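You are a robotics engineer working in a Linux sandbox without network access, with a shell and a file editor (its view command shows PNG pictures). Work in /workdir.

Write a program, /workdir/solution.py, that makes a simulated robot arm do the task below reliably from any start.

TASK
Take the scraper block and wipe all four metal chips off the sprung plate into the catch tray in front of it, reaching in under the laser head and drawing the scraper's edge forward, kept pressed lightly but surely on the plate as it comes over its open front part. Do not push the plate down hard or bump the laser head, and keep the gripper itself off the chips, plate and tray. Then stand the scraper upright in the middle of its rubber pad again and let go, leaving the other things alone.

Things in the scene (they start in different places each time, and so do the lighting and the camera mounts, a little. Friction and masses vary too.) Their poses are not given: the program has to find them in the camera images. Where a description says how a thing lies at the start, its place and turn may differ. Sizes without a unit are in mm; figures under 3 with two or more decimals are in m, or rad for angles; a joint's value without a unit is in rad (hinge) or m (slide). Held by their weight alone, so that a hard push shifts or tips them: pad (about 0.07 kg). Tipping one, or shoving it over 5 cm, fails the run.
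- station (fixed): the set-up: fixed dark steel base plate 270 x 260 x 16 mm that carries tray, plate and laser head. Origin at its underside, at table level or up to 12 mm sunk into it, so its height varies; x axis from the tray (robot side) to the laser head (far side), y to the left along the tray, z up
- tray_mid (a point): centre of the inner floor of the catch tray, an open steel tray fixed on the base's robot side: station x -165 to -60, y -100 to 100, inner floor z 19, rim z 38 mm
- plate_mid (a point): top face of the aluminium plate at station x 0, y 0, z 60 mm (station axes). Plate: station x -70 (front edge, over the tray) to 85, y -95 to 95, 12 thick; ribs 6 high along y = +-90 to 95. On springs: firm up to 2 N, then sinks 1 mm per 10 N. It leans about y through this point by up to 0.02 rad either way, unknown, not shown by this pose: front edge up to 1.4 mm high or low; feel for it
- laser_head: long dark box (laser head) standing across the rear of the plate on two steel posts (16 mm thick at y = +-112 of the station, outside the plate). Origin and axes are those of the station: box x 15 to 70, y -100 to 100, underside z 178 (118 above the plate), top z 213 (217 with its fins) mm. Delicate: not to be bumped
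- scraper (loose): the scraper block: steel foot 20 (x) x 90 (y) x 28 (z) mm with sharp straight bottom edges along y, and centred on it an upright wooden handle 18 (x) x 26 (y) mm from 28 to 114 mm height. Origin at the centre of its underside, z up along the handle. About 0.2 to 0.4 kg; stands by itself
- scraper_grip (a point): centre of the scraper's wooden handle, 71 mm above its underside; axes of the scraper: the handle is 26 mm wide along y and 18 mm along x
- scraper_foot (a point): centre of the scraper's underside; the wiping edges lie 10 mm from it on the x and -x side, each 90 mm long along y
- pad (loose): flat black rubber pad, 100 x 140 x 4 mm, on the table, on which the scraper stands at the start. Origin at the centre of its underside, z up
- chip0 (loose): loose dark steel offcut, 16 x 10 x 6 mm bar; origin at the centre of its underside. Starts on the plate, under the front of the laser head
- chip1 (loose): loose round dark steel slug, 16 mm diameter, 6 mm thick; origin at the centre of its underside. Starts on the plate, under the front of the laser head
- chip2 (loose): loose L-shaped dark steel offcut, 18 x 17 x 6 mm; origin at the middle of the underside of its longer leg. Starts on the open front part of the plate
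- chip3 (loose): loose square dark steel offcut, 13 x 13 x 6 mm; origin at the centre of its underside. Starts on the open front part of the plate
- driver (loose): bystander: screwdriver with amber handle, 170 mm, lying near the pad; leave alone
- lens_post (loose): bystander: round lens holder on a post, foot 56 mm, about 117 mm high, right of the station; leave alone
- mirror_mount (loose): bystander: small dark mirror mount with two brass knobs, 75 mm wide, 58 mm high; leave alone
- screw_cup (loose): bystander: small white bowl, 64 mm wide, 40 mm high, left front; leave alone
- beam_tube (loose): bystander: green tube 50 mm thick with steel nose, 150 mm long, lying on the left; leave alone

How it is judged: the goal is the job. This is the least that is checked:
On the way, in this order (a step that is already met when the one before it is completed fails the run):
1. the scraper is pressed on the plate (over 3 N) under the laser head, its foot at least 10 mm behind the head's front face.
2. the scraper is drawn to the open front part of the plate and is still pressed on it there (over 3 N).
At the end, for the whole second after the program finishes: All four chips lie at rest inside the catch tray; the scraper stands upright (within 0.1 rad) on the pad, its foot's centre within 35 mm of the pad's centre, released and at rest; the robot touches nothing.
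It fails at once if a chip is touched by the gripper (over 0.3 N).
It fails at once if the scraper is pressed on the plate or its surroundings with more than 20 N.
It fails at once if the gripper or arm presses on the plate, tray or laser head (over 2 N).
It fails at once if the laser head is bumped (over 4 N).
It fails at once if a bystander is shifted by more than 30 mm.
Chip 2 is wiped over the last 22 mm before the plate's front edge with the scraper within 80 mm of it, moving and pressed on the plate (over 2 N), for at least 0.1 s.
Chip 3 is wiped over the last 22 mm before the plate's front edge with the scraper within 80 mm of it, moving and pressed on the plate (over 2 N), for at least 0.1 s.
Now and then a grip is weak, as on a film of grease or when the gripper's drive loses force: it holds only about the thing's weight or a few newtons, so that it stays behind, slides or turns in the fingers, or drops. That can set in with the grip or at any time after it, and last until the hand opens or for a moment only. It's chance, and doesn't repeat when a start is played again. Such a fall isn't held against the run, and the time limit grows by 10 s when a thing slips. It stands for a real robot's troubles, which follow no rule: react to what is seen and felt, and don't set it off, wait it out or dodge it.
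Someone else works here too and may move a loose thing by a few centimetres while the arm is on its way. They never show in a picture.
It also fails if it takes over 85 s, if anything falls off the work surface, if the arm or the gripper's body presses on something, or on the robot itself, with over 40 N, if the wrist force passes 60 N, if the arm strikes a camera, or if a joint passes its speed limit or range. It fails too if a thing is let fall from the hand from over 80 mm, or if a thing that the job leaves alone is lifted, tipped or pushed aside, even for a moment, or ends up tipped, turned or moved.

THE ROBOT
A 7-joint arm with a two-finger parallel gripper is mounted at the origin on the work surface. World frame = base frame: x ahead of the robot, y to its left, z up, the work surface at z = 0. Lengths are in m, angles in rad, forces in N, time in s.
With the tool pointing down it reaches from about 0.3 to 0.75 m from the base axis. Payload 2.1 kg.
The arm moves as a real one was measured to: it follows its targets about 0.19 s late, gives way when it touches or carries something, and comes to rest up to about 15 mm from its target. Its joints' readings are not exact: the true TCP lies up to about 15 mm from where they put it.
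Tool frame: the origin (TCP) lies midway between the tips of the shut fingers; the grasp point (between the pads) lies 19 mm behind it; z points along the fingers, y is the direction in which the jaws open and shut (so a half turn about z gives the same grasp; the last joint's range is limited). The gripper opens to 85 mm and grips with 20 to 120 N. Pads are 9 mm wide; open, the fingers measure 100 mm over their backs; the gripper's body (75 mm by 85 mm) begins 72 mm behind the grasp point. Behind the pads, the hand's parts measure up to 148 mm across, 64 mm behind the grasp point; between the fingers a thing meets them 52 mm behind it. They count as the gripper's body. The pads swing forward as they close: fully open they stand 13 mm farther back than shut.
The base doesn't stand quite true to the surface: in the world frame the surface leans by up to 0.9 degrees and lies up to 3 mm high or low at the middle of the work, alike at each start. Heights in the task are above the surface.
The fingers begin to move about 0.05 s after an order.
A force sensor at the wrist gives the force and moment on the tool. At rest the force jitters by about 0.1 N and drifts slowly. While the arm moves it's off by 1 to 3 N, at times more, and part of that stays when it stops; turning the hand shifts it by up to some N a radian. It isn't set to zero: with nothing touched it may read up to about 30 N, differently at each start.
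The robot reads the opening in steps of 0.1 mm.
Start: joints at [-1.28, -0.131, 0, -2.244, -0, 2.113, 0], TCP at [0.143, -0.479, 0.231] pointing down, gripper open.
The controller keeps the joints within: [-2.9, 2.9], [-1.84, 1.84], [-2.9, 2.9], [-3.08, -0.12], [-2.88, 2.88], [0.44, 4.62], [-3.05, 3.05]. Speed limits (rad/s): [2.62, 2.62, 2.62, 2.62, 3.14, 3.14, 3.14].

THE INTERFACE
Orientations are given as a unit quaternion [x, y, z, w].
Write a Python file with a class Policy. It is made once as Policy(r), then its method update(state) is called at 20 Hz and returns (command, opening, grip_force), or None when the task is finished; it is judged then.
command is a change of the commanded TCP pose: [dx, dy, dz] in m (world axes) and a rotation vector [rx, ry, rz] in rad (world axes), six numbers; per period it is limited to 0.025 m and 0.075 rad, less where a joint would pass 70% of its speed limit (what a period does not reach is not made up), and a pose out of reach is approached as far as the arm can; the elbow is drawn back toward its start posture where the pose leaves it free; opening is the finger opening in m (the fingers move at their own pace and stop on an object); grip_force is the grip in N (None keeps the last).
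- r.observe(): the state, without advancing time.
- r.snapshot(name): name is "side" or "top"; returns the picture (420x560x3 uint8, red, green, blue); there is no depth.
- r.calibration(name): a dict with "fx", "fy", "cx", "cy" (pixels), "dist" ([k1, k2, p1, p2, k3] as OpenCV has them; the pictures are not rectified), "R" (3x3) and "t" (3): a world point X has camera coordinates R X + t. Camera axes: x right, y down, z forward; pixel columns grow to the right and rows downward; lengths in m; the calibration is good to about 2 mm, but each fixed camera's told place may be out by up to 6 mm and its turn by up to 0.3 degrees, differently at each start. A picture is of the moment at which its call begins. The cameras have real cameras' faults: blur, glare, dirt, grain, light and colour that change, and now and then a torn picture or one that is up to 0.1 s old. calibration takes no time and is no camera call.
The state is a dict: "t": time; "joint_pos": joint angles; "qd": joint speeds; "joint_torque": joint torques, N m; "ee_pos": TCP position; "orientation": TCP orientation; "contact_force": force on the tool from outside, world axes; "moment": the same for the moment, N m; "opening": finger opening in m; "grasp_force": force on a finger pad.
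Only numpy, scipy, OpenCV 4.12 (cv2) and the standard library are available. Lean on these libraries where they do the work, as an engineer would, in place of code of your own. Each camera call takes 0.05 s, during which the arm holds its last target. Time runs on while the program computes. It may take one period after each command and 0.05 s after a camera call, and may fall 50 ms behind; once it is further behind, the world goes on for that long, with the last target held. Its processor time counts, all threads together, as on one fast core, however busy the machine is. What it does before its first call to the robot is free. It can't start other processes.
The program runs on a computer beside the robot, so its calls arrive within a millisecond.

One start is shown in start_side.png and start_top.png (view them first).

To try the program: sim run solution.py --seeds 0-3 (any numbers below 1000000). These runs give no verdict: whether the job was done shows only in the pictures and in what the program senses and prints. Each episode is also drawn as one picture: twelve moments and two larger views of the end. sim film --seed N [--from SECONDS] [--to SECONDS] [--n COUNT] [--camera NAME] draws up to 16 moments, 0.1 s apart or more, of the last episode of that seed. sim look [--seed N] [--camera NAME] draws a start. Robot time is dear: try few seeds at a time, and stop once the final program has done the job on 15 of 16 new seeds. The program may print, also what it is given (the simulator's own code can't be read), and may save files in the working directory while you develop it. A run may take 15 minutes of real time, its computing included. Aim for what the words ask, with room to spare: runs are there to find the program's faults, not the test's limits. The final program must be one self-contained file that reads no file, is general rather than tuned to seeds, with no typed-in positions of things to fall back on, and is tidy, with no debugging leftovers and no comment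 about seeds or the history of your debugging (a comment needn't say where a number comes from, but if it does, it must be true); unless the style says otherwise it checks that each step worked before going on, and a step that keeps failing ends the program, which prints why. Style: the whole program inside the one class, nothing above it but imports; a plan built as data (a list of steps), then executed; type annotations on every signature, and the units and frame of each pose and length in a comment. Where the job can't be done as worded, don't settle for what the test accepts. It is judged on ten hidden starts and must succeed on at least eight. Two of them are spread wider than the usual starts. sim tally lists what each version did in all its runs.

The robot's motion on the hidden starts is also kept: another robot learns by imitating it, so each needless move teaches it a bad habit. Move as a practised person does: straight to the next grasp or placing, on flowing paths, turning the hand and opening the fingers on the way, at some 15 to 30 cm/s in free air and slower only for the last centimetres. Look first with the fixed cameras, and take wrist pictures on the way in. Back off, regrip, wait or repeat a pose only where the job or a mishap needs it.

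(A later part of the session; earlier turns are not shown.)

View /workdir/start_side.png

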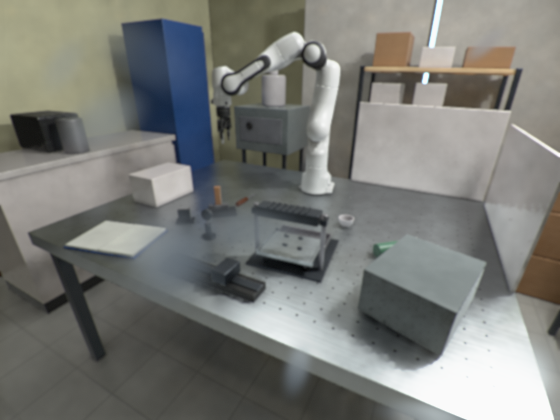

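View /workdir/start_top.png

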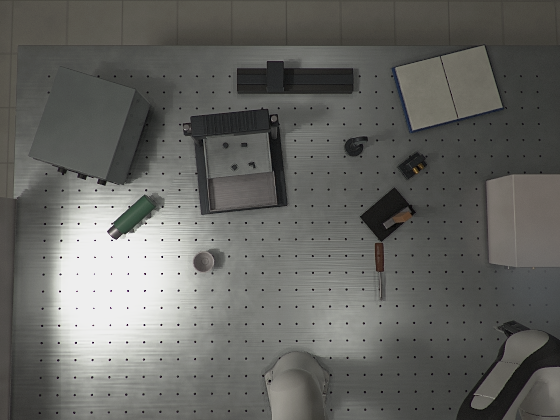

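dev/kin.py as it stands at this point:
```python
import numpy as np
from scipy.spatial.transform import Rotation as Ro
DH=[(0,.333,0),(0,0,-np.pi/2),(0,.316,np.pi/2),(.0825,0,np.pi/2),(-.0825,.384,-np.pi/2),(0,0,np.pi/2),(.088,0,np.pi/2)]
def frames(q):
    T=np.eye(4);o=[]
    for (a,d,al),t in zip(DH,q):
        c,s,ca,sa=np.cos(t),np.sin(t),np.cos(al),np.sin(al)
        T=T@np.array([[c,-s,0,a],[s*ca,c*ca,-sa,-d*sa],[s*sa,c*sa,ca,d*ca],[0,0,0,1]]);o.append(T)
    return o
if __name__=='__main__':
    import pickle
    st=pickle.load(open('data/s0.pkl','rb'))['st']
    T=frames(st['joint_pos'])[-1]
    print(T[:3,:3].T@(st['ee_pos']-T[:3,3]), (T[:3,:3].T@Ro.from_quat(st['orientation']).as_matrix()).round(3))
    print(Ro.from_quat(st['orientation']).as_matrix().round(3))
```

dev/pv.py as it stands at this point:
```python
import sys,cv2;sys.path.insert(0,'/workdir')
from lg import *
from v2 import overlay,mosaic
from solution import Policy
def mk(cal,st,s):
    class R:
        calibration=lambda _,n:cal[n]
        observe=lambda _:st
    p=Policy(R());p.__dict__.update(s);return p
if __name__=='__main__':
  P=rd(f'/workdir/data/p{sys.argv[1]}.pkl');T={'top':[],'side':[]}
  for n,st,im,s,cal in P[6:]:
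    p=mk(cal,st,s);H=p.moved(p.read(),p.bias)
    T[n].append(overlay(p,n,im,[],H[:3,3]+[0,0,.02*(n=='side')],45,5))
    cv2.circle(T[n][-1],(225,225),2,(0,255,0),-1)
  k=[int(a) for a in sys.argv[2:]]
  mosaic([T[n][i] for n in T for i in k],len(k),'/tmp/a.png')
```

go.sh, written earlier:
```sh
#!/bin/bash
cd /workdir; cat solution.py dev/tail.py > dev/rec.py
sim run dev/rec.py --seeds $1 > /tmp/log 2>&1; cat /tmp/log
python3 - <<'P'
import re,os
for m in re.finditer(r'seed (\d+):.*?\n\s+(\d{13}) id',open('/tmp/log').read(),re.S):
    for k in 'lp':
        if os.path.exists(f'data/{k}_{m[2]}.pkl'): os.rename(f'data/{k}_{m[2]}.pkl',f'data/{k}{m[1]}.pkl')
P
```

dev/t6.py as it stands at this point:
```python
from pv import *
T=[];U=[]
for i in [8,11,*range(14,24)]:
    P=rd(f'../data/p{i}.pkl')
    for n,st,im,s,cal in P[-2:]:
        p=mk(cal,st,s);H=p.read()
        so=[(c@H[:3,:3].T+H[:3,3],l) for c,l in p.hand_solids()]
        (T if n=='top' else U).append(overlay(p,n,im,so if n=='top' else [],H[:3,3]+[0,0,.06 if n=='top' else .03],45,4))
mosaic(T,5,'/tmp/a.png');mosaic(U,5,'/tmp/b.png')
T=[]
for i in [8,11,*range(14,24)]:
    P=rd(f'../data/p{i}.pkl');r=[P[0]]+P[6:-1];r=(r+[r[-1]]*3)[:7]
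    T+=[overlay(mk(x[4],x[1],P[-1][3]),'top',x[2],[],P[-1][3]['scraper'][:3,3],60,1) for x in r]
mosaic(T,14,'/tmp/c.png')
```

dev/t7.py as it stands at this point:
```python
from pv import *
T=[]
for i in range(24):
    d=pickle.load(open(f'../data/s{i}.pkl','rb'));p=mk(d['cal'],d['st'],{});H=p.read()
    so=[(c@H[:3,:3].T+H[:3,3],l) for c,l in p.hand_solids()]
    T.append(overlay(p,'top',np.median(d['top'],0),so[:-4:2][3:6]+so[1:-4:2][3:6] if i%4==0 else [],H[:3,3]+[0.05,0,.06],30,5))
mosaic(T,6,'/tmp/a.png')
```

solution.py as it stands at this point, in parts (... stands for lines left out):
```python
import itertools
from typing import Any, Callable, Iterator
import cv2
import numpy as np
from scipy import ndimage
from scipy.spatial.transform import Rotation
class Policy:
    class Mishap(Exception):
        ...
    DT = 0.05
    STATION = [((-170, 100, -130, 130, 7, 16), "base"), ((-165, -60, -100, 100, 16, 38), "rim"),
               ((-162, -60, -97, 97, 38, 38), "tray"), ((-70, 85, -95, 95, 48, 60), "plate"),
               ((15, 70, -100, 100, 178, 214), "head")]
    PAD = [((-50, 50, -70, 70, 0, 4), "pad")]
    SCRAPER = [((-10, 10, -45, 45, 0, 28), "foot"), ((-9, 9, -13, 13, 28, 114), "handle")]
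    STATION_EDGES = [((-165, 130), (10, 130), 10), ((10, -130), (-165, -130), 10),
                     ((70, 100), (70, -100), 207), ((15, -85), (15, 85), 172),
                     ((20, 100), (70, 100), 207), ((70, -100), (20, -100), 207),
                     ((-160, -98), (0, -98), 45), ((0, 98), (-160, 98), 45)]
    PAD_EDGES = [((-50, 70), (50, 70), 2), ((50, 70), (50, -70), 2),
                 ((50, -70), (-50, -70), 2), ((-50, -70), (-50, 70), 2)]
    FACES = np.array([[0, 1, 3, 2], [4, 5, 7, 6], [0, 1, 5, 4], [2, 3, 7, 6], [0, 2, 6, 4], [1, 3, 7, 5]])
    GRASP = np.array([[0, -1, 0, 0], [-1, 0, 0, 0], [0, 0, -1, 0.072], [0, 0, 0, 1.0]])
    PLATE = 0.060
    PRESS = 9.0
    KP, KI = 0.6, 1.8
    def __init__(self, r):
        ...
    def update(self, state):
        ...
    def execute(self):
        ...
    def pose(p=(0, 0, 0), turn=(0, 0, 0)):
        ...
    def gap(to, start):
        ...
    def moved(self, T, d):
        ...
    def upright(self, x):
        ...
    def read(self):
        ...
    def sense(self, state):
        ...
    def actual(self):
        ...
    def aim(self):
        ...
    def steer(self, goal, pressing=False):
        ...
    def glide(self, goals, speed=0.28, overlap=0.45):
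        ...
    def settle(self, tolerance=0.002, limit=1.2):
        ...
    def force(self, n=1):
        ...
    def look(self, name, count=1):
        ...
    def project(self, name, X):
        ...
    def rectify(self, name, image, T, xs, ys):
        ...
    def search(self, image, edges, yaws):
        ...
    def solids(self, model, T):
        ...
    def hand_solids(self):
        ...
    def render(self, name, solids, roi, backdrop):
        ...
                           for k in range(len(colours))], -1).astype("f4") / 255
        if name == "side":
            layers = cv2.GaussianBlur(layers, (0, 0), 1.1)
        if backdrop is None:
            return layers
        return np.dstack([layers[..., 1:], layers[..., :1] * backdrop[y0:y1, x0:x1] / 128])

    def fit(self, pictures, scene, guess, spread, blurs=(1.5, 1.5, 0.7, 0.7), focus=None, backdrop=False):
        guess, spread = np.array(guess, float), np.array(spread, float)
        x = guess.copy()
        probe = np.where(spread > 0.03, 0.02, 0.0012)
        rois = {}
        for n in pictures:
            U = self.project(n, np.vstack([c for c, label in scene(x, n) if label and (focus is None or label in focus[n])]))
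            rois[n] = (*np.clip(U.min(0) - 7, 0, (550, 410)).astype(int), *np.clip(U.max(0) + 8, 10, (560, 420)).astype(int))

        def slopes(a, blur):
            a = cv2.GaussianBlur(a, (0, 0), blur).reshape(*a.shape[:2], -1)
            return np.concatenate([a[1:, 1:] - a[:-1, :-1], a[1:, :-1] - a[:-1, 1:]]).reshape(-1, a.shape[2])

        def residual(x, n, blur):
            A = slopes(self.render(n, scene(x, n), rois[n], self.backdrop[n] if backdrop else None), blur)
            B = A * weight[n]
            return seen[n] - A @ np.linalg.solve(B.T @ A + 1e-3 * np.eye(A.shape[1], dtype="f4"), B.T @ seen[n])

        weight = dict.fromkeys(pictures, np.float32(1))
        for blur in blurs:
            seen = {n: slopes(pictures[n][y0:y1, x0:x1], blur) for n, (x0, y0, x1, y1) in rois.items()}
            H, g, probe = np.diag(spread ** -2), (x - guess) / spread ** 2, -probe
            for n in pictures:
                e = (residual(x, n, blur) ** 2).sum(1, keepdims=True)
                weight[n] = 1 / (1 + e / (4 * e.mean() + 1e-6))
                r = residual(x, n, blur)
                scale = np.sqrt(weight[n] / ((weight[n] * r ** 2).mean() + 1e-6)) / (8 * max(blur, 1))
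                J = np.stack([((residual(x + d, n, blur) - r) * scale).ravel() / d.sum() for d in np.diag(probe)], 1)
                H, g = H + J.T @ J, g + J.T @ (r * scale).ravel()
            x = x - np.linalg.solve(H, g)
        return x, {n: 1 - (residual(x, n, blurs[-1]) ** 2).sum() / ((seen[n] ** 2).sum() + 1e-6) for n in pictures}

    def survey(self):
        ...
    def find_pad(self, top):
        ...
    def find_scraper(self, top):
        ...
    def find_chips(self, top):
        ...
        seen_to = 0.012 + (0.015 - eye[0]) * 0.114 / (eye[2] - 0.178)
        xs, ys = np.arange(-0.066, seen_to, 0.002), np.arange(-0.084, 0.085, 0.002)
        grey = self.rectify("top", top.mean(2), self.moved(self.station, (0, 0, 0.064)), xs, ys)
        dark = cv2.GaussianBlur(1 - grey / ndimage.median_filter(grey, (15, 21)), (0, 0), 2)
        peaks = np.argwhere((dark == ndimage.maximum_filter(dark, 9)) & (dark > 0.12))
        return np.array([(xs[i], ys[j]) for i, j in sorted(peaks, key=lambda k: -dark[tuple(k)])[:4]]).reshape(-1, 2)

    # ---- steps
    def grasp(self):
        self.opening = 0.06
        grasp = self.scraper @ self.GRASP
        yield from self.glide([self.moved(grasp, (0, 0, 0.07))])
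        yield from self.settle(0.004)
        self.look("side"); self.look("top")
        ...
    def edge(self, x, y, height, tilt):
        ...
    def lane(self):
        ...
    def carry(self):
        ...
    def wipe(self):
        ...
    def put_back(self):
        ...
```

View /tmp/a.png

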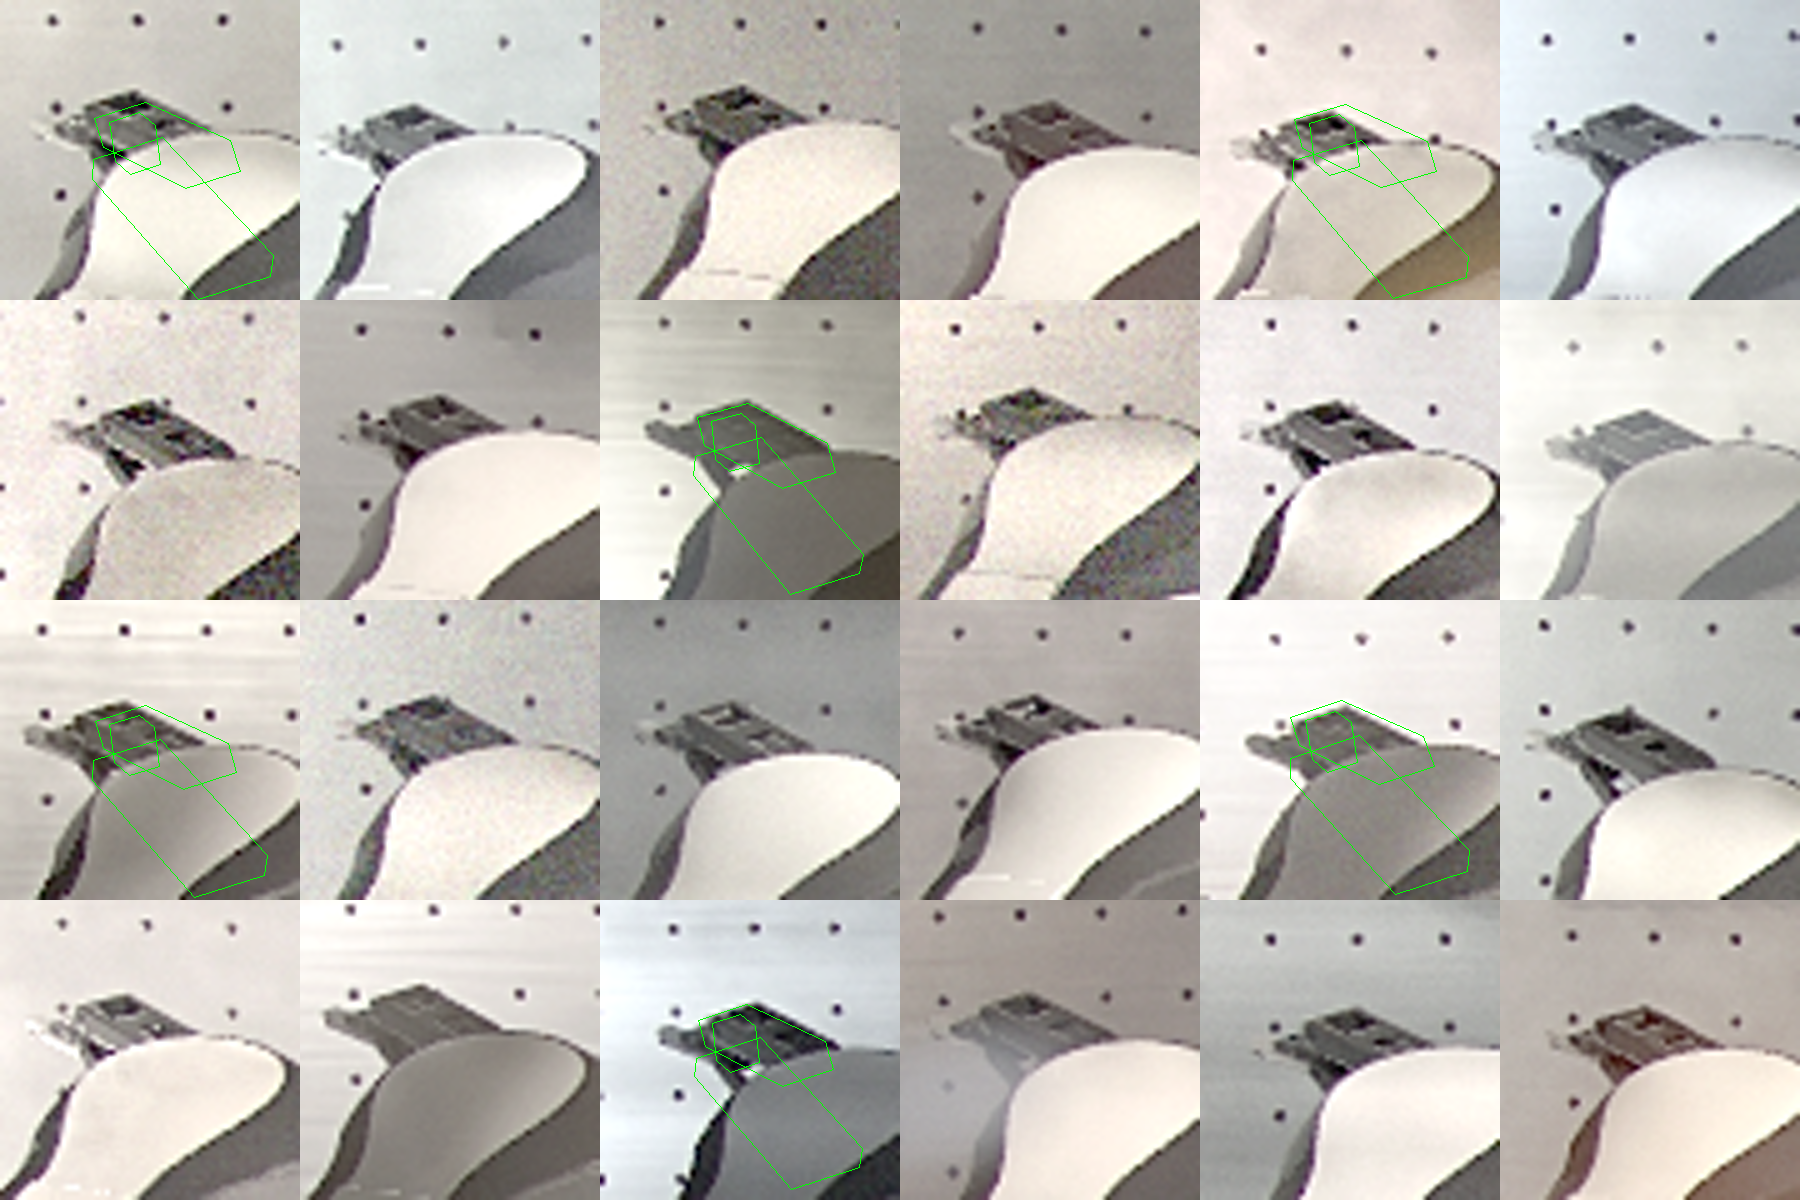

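```bash
cd /workdir; python3 - <<'E'
import sys;sys.path.insert(0,'dev')
from kin import *
for q4 in(-2.9,-2.95,-3.0,-3.08): print(q4,np.linalg.norm(frames([0,0,0,q4,0,0,0])[4][:3,3]-[0,0,.333]))
s=open('solution.py').read()
s=s[:s.index("    # ---- steps")]
s=s.replace("U.min(0) - 7,","U.min(0) - margin,").replace("U.max(0) + 8,","U.max(0) + margin + 1,").replace("focus=None, backdrop=False)","focus=None, backdrop=False, margin=7)")
s=s.replace("for c, label in scene(x, n) if label and (focus is None or label in focus[n])]))","for c, label in scene(x, n) if label]) if focus is None else focus[n])")
s+='''    def stacked(self, name, parts, hand):
        eye = (np.linalg.inv(hand) @ (*self.eye[name], 1))[:3]
        def order(part):
            middle = part[0].mean(0)
            return round(middle[1] * np.sign(eye[1]), 3), -np.linalg.norm(middle - eye)
        return [(c @ hand[:3, :3].T + hand[:3, 3], label) for c, label in sorted(parts, key=order)]

    def find_hand(self, top, hand):
        parts = self.hand_solids()
        near = np.vstack([c for c, _ in parts if c[:, 1].max() < 0 and c[:, 2].min() > -0.125])
        shown = self.stacked("top", parts, hand)
        x, q = self.fit({"top": top}, lambda v, n: [(c + v, l) for c, l in shown], self.bias, (0.008, 0.008, 0.002), (4, 3, 3, 2, 1.5, 1, 1),
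                        {"top": near @ hand[:3, :3].T + hand[:3, 3] + self.bias}, True)
        print("hand", x.round(4), q)
        self.bias = x

    def find_held(self, pictures, hand):
        parts = self.hand_solids()
        head = [(c, None) for c, _ in self.solids(self.STATION[-1:], self.station)]
        held = self.tip @ self.pose((0.01, 0, 0))
        def slid(v):
            return self.moved(held @ self.pose((0, 0, 0.09)), (v[3], 0, v[4], 0, v[5], 0)) @ self.pose((0, 0, -0.09))
        def scene(v, n):
            return self.stacked(n, parts + self.solids(self.SCRAPER, slid(v)), self.moved(hand, v[:3])) + head
        guess = (*self.bias, 0, 0, 0)
        x, q = self.fit(pictures, scene, guess, (0.006, 0.006, 0.008, 0.006, 0.008, 0.05), (3, 3, 2, 1.5, 1, 1), backdrop=True, margin=5)
        print("held", x.round(4), q)
        self.bias, self.tip = x[:3], slid(x) @ self.pose((-0.01, 0, 0))

    # ---- steps
    def grasp(self):
        self.opening = 0.06
        view = self.moved(self.scraper @ self.GRASP, (-0.025, 0, 0.075, 0, -0.4, 0))
        yield from self.glide([view])
        yield from self.settle(0.008)
        self.sense(self.r.observe())
        top = self.look("top")
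        self.find_hand(top, self.read())
        self.pad_bias = self.bias
        grasp = self.scraper @ self.GRASP
        yield from self.glide([self.moved(grasp, (0, 0, 0.055)), grasp])
        yield from self.settle(0.004)
        self.zero = self.force(2)
        self.opening = 0.0
        for _ in range(10):
            yield self.steer(grasp)
        self.tip = np.linalg.inv(self.GRASP) @ self.pose((-0.01, 0, 0))

    def edge(self, x, y, height, tilt):
        while True:
            T = self.station @ self.pose((x, y, self.PLATE + height), (0, -tilt, 0))
            wrist = (T @ np.linalg.inv(self.tip) @ (0, 0.088, -0.298, 1))[:3] - self.bias
            if np.linalg.norm(wrist - (0, 0, 0.333)) > 0.235 or tilt < 0.2:
                return T
            tilt -= 0.004

    def lane(self):
        lo, hi = self.chips[:, 1].min(), self.chips[:, 1].max()
        y = (lo + hi) / 2 if hi - lo < 0.06 else lo + 0.025
        y = np.clip(y, -0.036, 0.036)
        x = max(self.chips[abs(self.chips[:, 1] - y) < 0.058, 0].max() + 0.022, 0.028)
        tilt = next(a for a in np.arange(0.7, 1.1, 0.01) if (0.015 - x) * np.cos(a) + 0.1 * np.sin(a) > 0.054)
        return x, y, tilt

    def carry(self):
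        x, y, tilt = self.lane()
        yield from self.glide([self.moved(self.aim(), (0, 0, 0.11)), self.edge(-0.06, y, 0.035, tilt)])
        yield from self.settle(0.008)
        self.sense(self.r.observe())
        self.find_held({n: self.look(n) for n in self.cal}, self.read())

    def place_on_plate(self):
        return (np.linalg.inv(self.station) @ self.actual())[:3, 3] - (0, 0, self.PLATE)

    def wipe(self):
        for k in range(3):
            x, y, tilt = self.lane()
            yield from self.glide([self.edge(x, y, 0.02, tilt)], 0.15)
            yield from self.settle(0.008)
            zero, height = np.median(self.forces[-10:], 0), 0.02
            speed, touched = 0.0, False
            for i in range(200):
                f = (self.force() - zero)[2]
                at = self.place_on_plate()
                want = np.interp(at[0], (-0.064, -0.054), (5, self.PRESS))
                height += 0.004 * (f - want) * self.DT
                if not touched and (self.force(2) - zero)[2] > 5.5:
                    touched = True
                    print("touch", at.round(4))
                if touched:
                    speed = min(speed + 0.012, 0.055, 0.02 + 2 * (x + 0.07))
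                x -= speed * self.DT
                if at[0] < -0.063 or f > 18:
                    break
                yield self.steer(self.edge(x, y, height, tilt), True)
            print("end", at.round(4))
            yield from self.glide([self.edge(-0.085, y, 0.025, tilt)])
            yield from self.settle(0.008)
            self.sense(self.r.observe())
            pictures = {n: self.look(n) for n in self.cal}
            self.chips = self.find_chips(pictures["top"])
            self.chips = self.chips[(self.chips[:, 0] > -0.055) | (abs(self.chips[:, 1] - y) > 0.05)]
            self.find_held(pictures, self.read())
            print("left", self.chips.round(3).tolist())
            if not len(self.chips):
                break

    def put_back(self):
        goal = self.scraper.copy()
        goal[:2, 3] = self.pad[:2, 3]
        goal = goal @ self.pose((-0.01, 0, 0))
        self.bias = self.pad_bias
        yield from self.glide([self.moved(goal, (0, 0, 0.11)), self.moved(goal, (0, 0, 0.015))])
        yield from self.settle(0.008)
        zero = self.force(3)
        while (self.force() - zero)[2] < 2.5 and self.aim()[2, 3] > -0.03:
            yield self.steer(self.moved(self.aim(), (0, 0, -0.0013)), True)
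        print("down", self.actual()[:3, 3].round(4))
        self.opening = 0.06
        for _ in range(5):
            yield self.steer(self.aim(), True)
        up = self.moved(self.aim(), (0, 0, 0.08))
        yield from self.glide([up, self.moved(up, (-0.07, -0.03, 0.02))])
        self.look("top")
        yield self.steer(self.aim())
'''
open('solution.py','w').write(s)
E
dev/go.sh 0-3
```

```text
-2.9 0.257167397551653
-2.95 0.24090328509015038
-3.0 0.22459037106679197
-3.08 0.19847627998975959
seed 0: ran (27.74 s, 1.59 s of it while the program computed)
  peaks (forces smoothed over 0.04 s; joint_speed as a share of its limit): {'wrist_N': 7.39, 'joint_speed': 0.71}
  printed:
    1001145205900 id
    hand [ 0.0007  0.0063 -0.0022] {'top': np.float32(0.5135375)}
    held [-0.0023  0.0002  0.0065 -0.0019 -0.0016  0.0265] {'top': np.float32(0.3838641), 'side': np.float32(0.7604227)}
    touch [ 0.0511 -0.0353  0.0065]
    end [-0.0636 -0.0337  0.0028]
    held [-0.0025 -0.0017  0.0074  0.0039  0.001   0.0138] {'top': np.float32(0.40571618), 'side': np.float32(0.66276944)}
    left [[0.024, 0.042], [-0.034, 0.046]]
    touch [0.0511 0.0356 0.0062]
    end [-0.0641  0.0383  0.0035]
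    held [-0.0043 -0.0004  0.0028  0.0015  0.0092  0.0007] {'top': np.float32(0.42249823), 'side': np.float32(0.6130591)}
    left []
    down [ 0.4538 -0.2991 -0.0052]
seed 1: ran (34.33 s, 1.63 s of it while the program computed)
  peaks (forces smoothed over 0.04 s; joint_speed as a share of its limit): {'wrist_N': 9.77, 'joint_speed': 0.64}
  printed:
    1001456971103 id
    hand [-0.0059  0.0122 -0.0021] {'top': np.float32(0.37447584)}
    held [-0.0073  0.0077 -0.0035  0.0014  0.0098 -0.0083] {'top': np.float32(0.25615937), 'side': np.float32(0.73055553)}
    touch [ 0.0448 -0.0311 -0.0411]
    end [-0.0645 -0.0328 -0.0809]
    held [-0.0069  0.0042  0.0014 -0.0016 -0.0086  0.0363] {'top': np.float32(0.19836503), 'side': np.float32(0.7702529)}
    left [[0.02, -0.056], [0.02, 0.038], [-0.042, 0.022]]
    touch [ 0.0428 -0.0307 -0.0362]
    end [-0.0635 -0.0327 -0.0702]
    held [-0.0097  0.0043  0.0038  0.0027 -0.0049 -0.0058] {'top': np.float32(0.21954268), 'side': np.float32(0.75786185)}
    left [[0.02, -0.056], [0.02, 0.038], [-0.042, 0.022]]
    touch [ 0.0428 -0.0317 -0.0304]
    end [-0.0641 -0.033  -0.0598]
    held [-0.0086  0.0038  0.0025  0.0019 -0.0087  0.0172] {'top': np.float32(0.17858851), 'side': np.float32(0.7370737)}
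    left [[0.02, -0.056], [0.02, 0.038], [-0.042, 0.022]]
    down [ 0.3739 -0.2995  0.0051]
seed 2: ran (25.29 s, 1.19 s of it while the program computed)
  peaks (forces smoothed over 0.04 s; joint_speed as a share of its limit): {'wrist_N': 8.41, 'joint_speed': 0.72}
  printed:
    1002629227893 id
    hand [ 0.0006  0.0047 -0.0008] {'top': np.float32(0.3769306)}
    held [ 0.0014 -0.0024 -0.003   0.0026 -0.0083  0.0083] {'top': np.float32(0.33113283), 'side': np.float32(0.73163605)}
    touch [ 0.0432 -0.0104  0.0119]
    end [-0.0631 -0.0101  0.0061]
    held [ 0.003  -0.0034 -0.0024  0.0001  0.001  -0.0102] {'top': np.float32(0.30902082), 'side': np.float32(0.7695176)}
    left [[0.032, 0.048], [-0.04, 0.042], [0.032, -0.008]]
    touch [0.0589 0.0193 0.0103]
    end [-0.0645  0.021   0.0044]
    held [ 0.0029 -0.0033  0.0004  0.0012 -0.0009  0.0711] {'top': np.float32(0.46705163), 'side': np.float32(0.7611239)}
    left []
    down [ 0.427  -0.175   0.0128]
seed 3: ran (27.22 s, 0.97 s of it while the program computed)
  peaks (forces smoothed over 0.04 s; joint_speed as a share of its limit): {'wrist_N': 18.68, 'joint_speed': 0.71}
  printed:
    1003821488662 id
    hand [-0.0027  0.0009  0.0003] {'top': np.float32(0.43848628)}
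    held [-0.0058 -0.0043 -0.002  -0.0022 -0.0065  0.0716] {'top': np.float32(0.40622085), 'side': np.float32(0.55212104)}
    touch [ 0.0328 -0.0262  0.0029]
    end [-0.0644 -0.0266 -0.0048]
    held [-0.0066 -0.0042  0.0018 -0.0002  0.0025  0.0494] {'top': np.float32(0.35319525), 'side': np.float32(0.6939896)}
    left [[0.024, 0.056]]
    touch [0.0512 0.0377 0.0031]
    end [-0.063   0.0366 -0.0025]
    held [-0.0032 -0.0069  0.0011  0.0015 -0.009   0.0549] {'top': np.float32(0.4219684), 'side': np.float32(0.67045444)}
    left []
    down [ 0.4625 -0.2365 -0.0058]
seed 0 drawn, picture: /workdir/pics/film_45_0.png
seed 1 drawn, picture: /workdir/pics/film_45_1.png
seed 2 drawn, picture: /workdir/pics/film_45_2.png
seed 3 drawn, picture: /workdir/pics/film_45_3.png
4 run
```

```bash
cd /workdir/dev; python3 pl.py 3 0 99; cp /tmp/b.png /tmp/c.png; python3 pl.py 1 0 99; cat > t8.py <<'E'
from pv import *
T=[]
for i in sys.argv[1:]:
    P=rd(f'../data/p{i}.pkl');L=rd(f'../data/l{i}.pkl');R=[]
    for n,st,im,s,cal in P[6:10]:
        s=next(l[1] for l in L if l[0]['t']>=st['t']-.06 and not np.array_equal(l[1]['bias'],s['bias']))
        p=mk(cal,st,s);H=p.moved(p.read(),p.bias)
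        so=[(c@H[:3,:3].T+H[:3,3],l) for c,l in p.hand_solids() if c[:,1].max()<0 or n=='side']
        if st['opening']<.03: so+=p.solids(p.SCRAPER,p.actual()@p.pose((.01,0,0)))
        T.append(overlay(p,n,im,so,H[:3,3]+[0,0,.05*(n=='side')],36,6))
mosaic(T,4,'/tmp/a.png')
E
python3 t8.py 0 1 2 3
```

View /tmp/a.png

View /tmp/b.png

View /tmp/c.png

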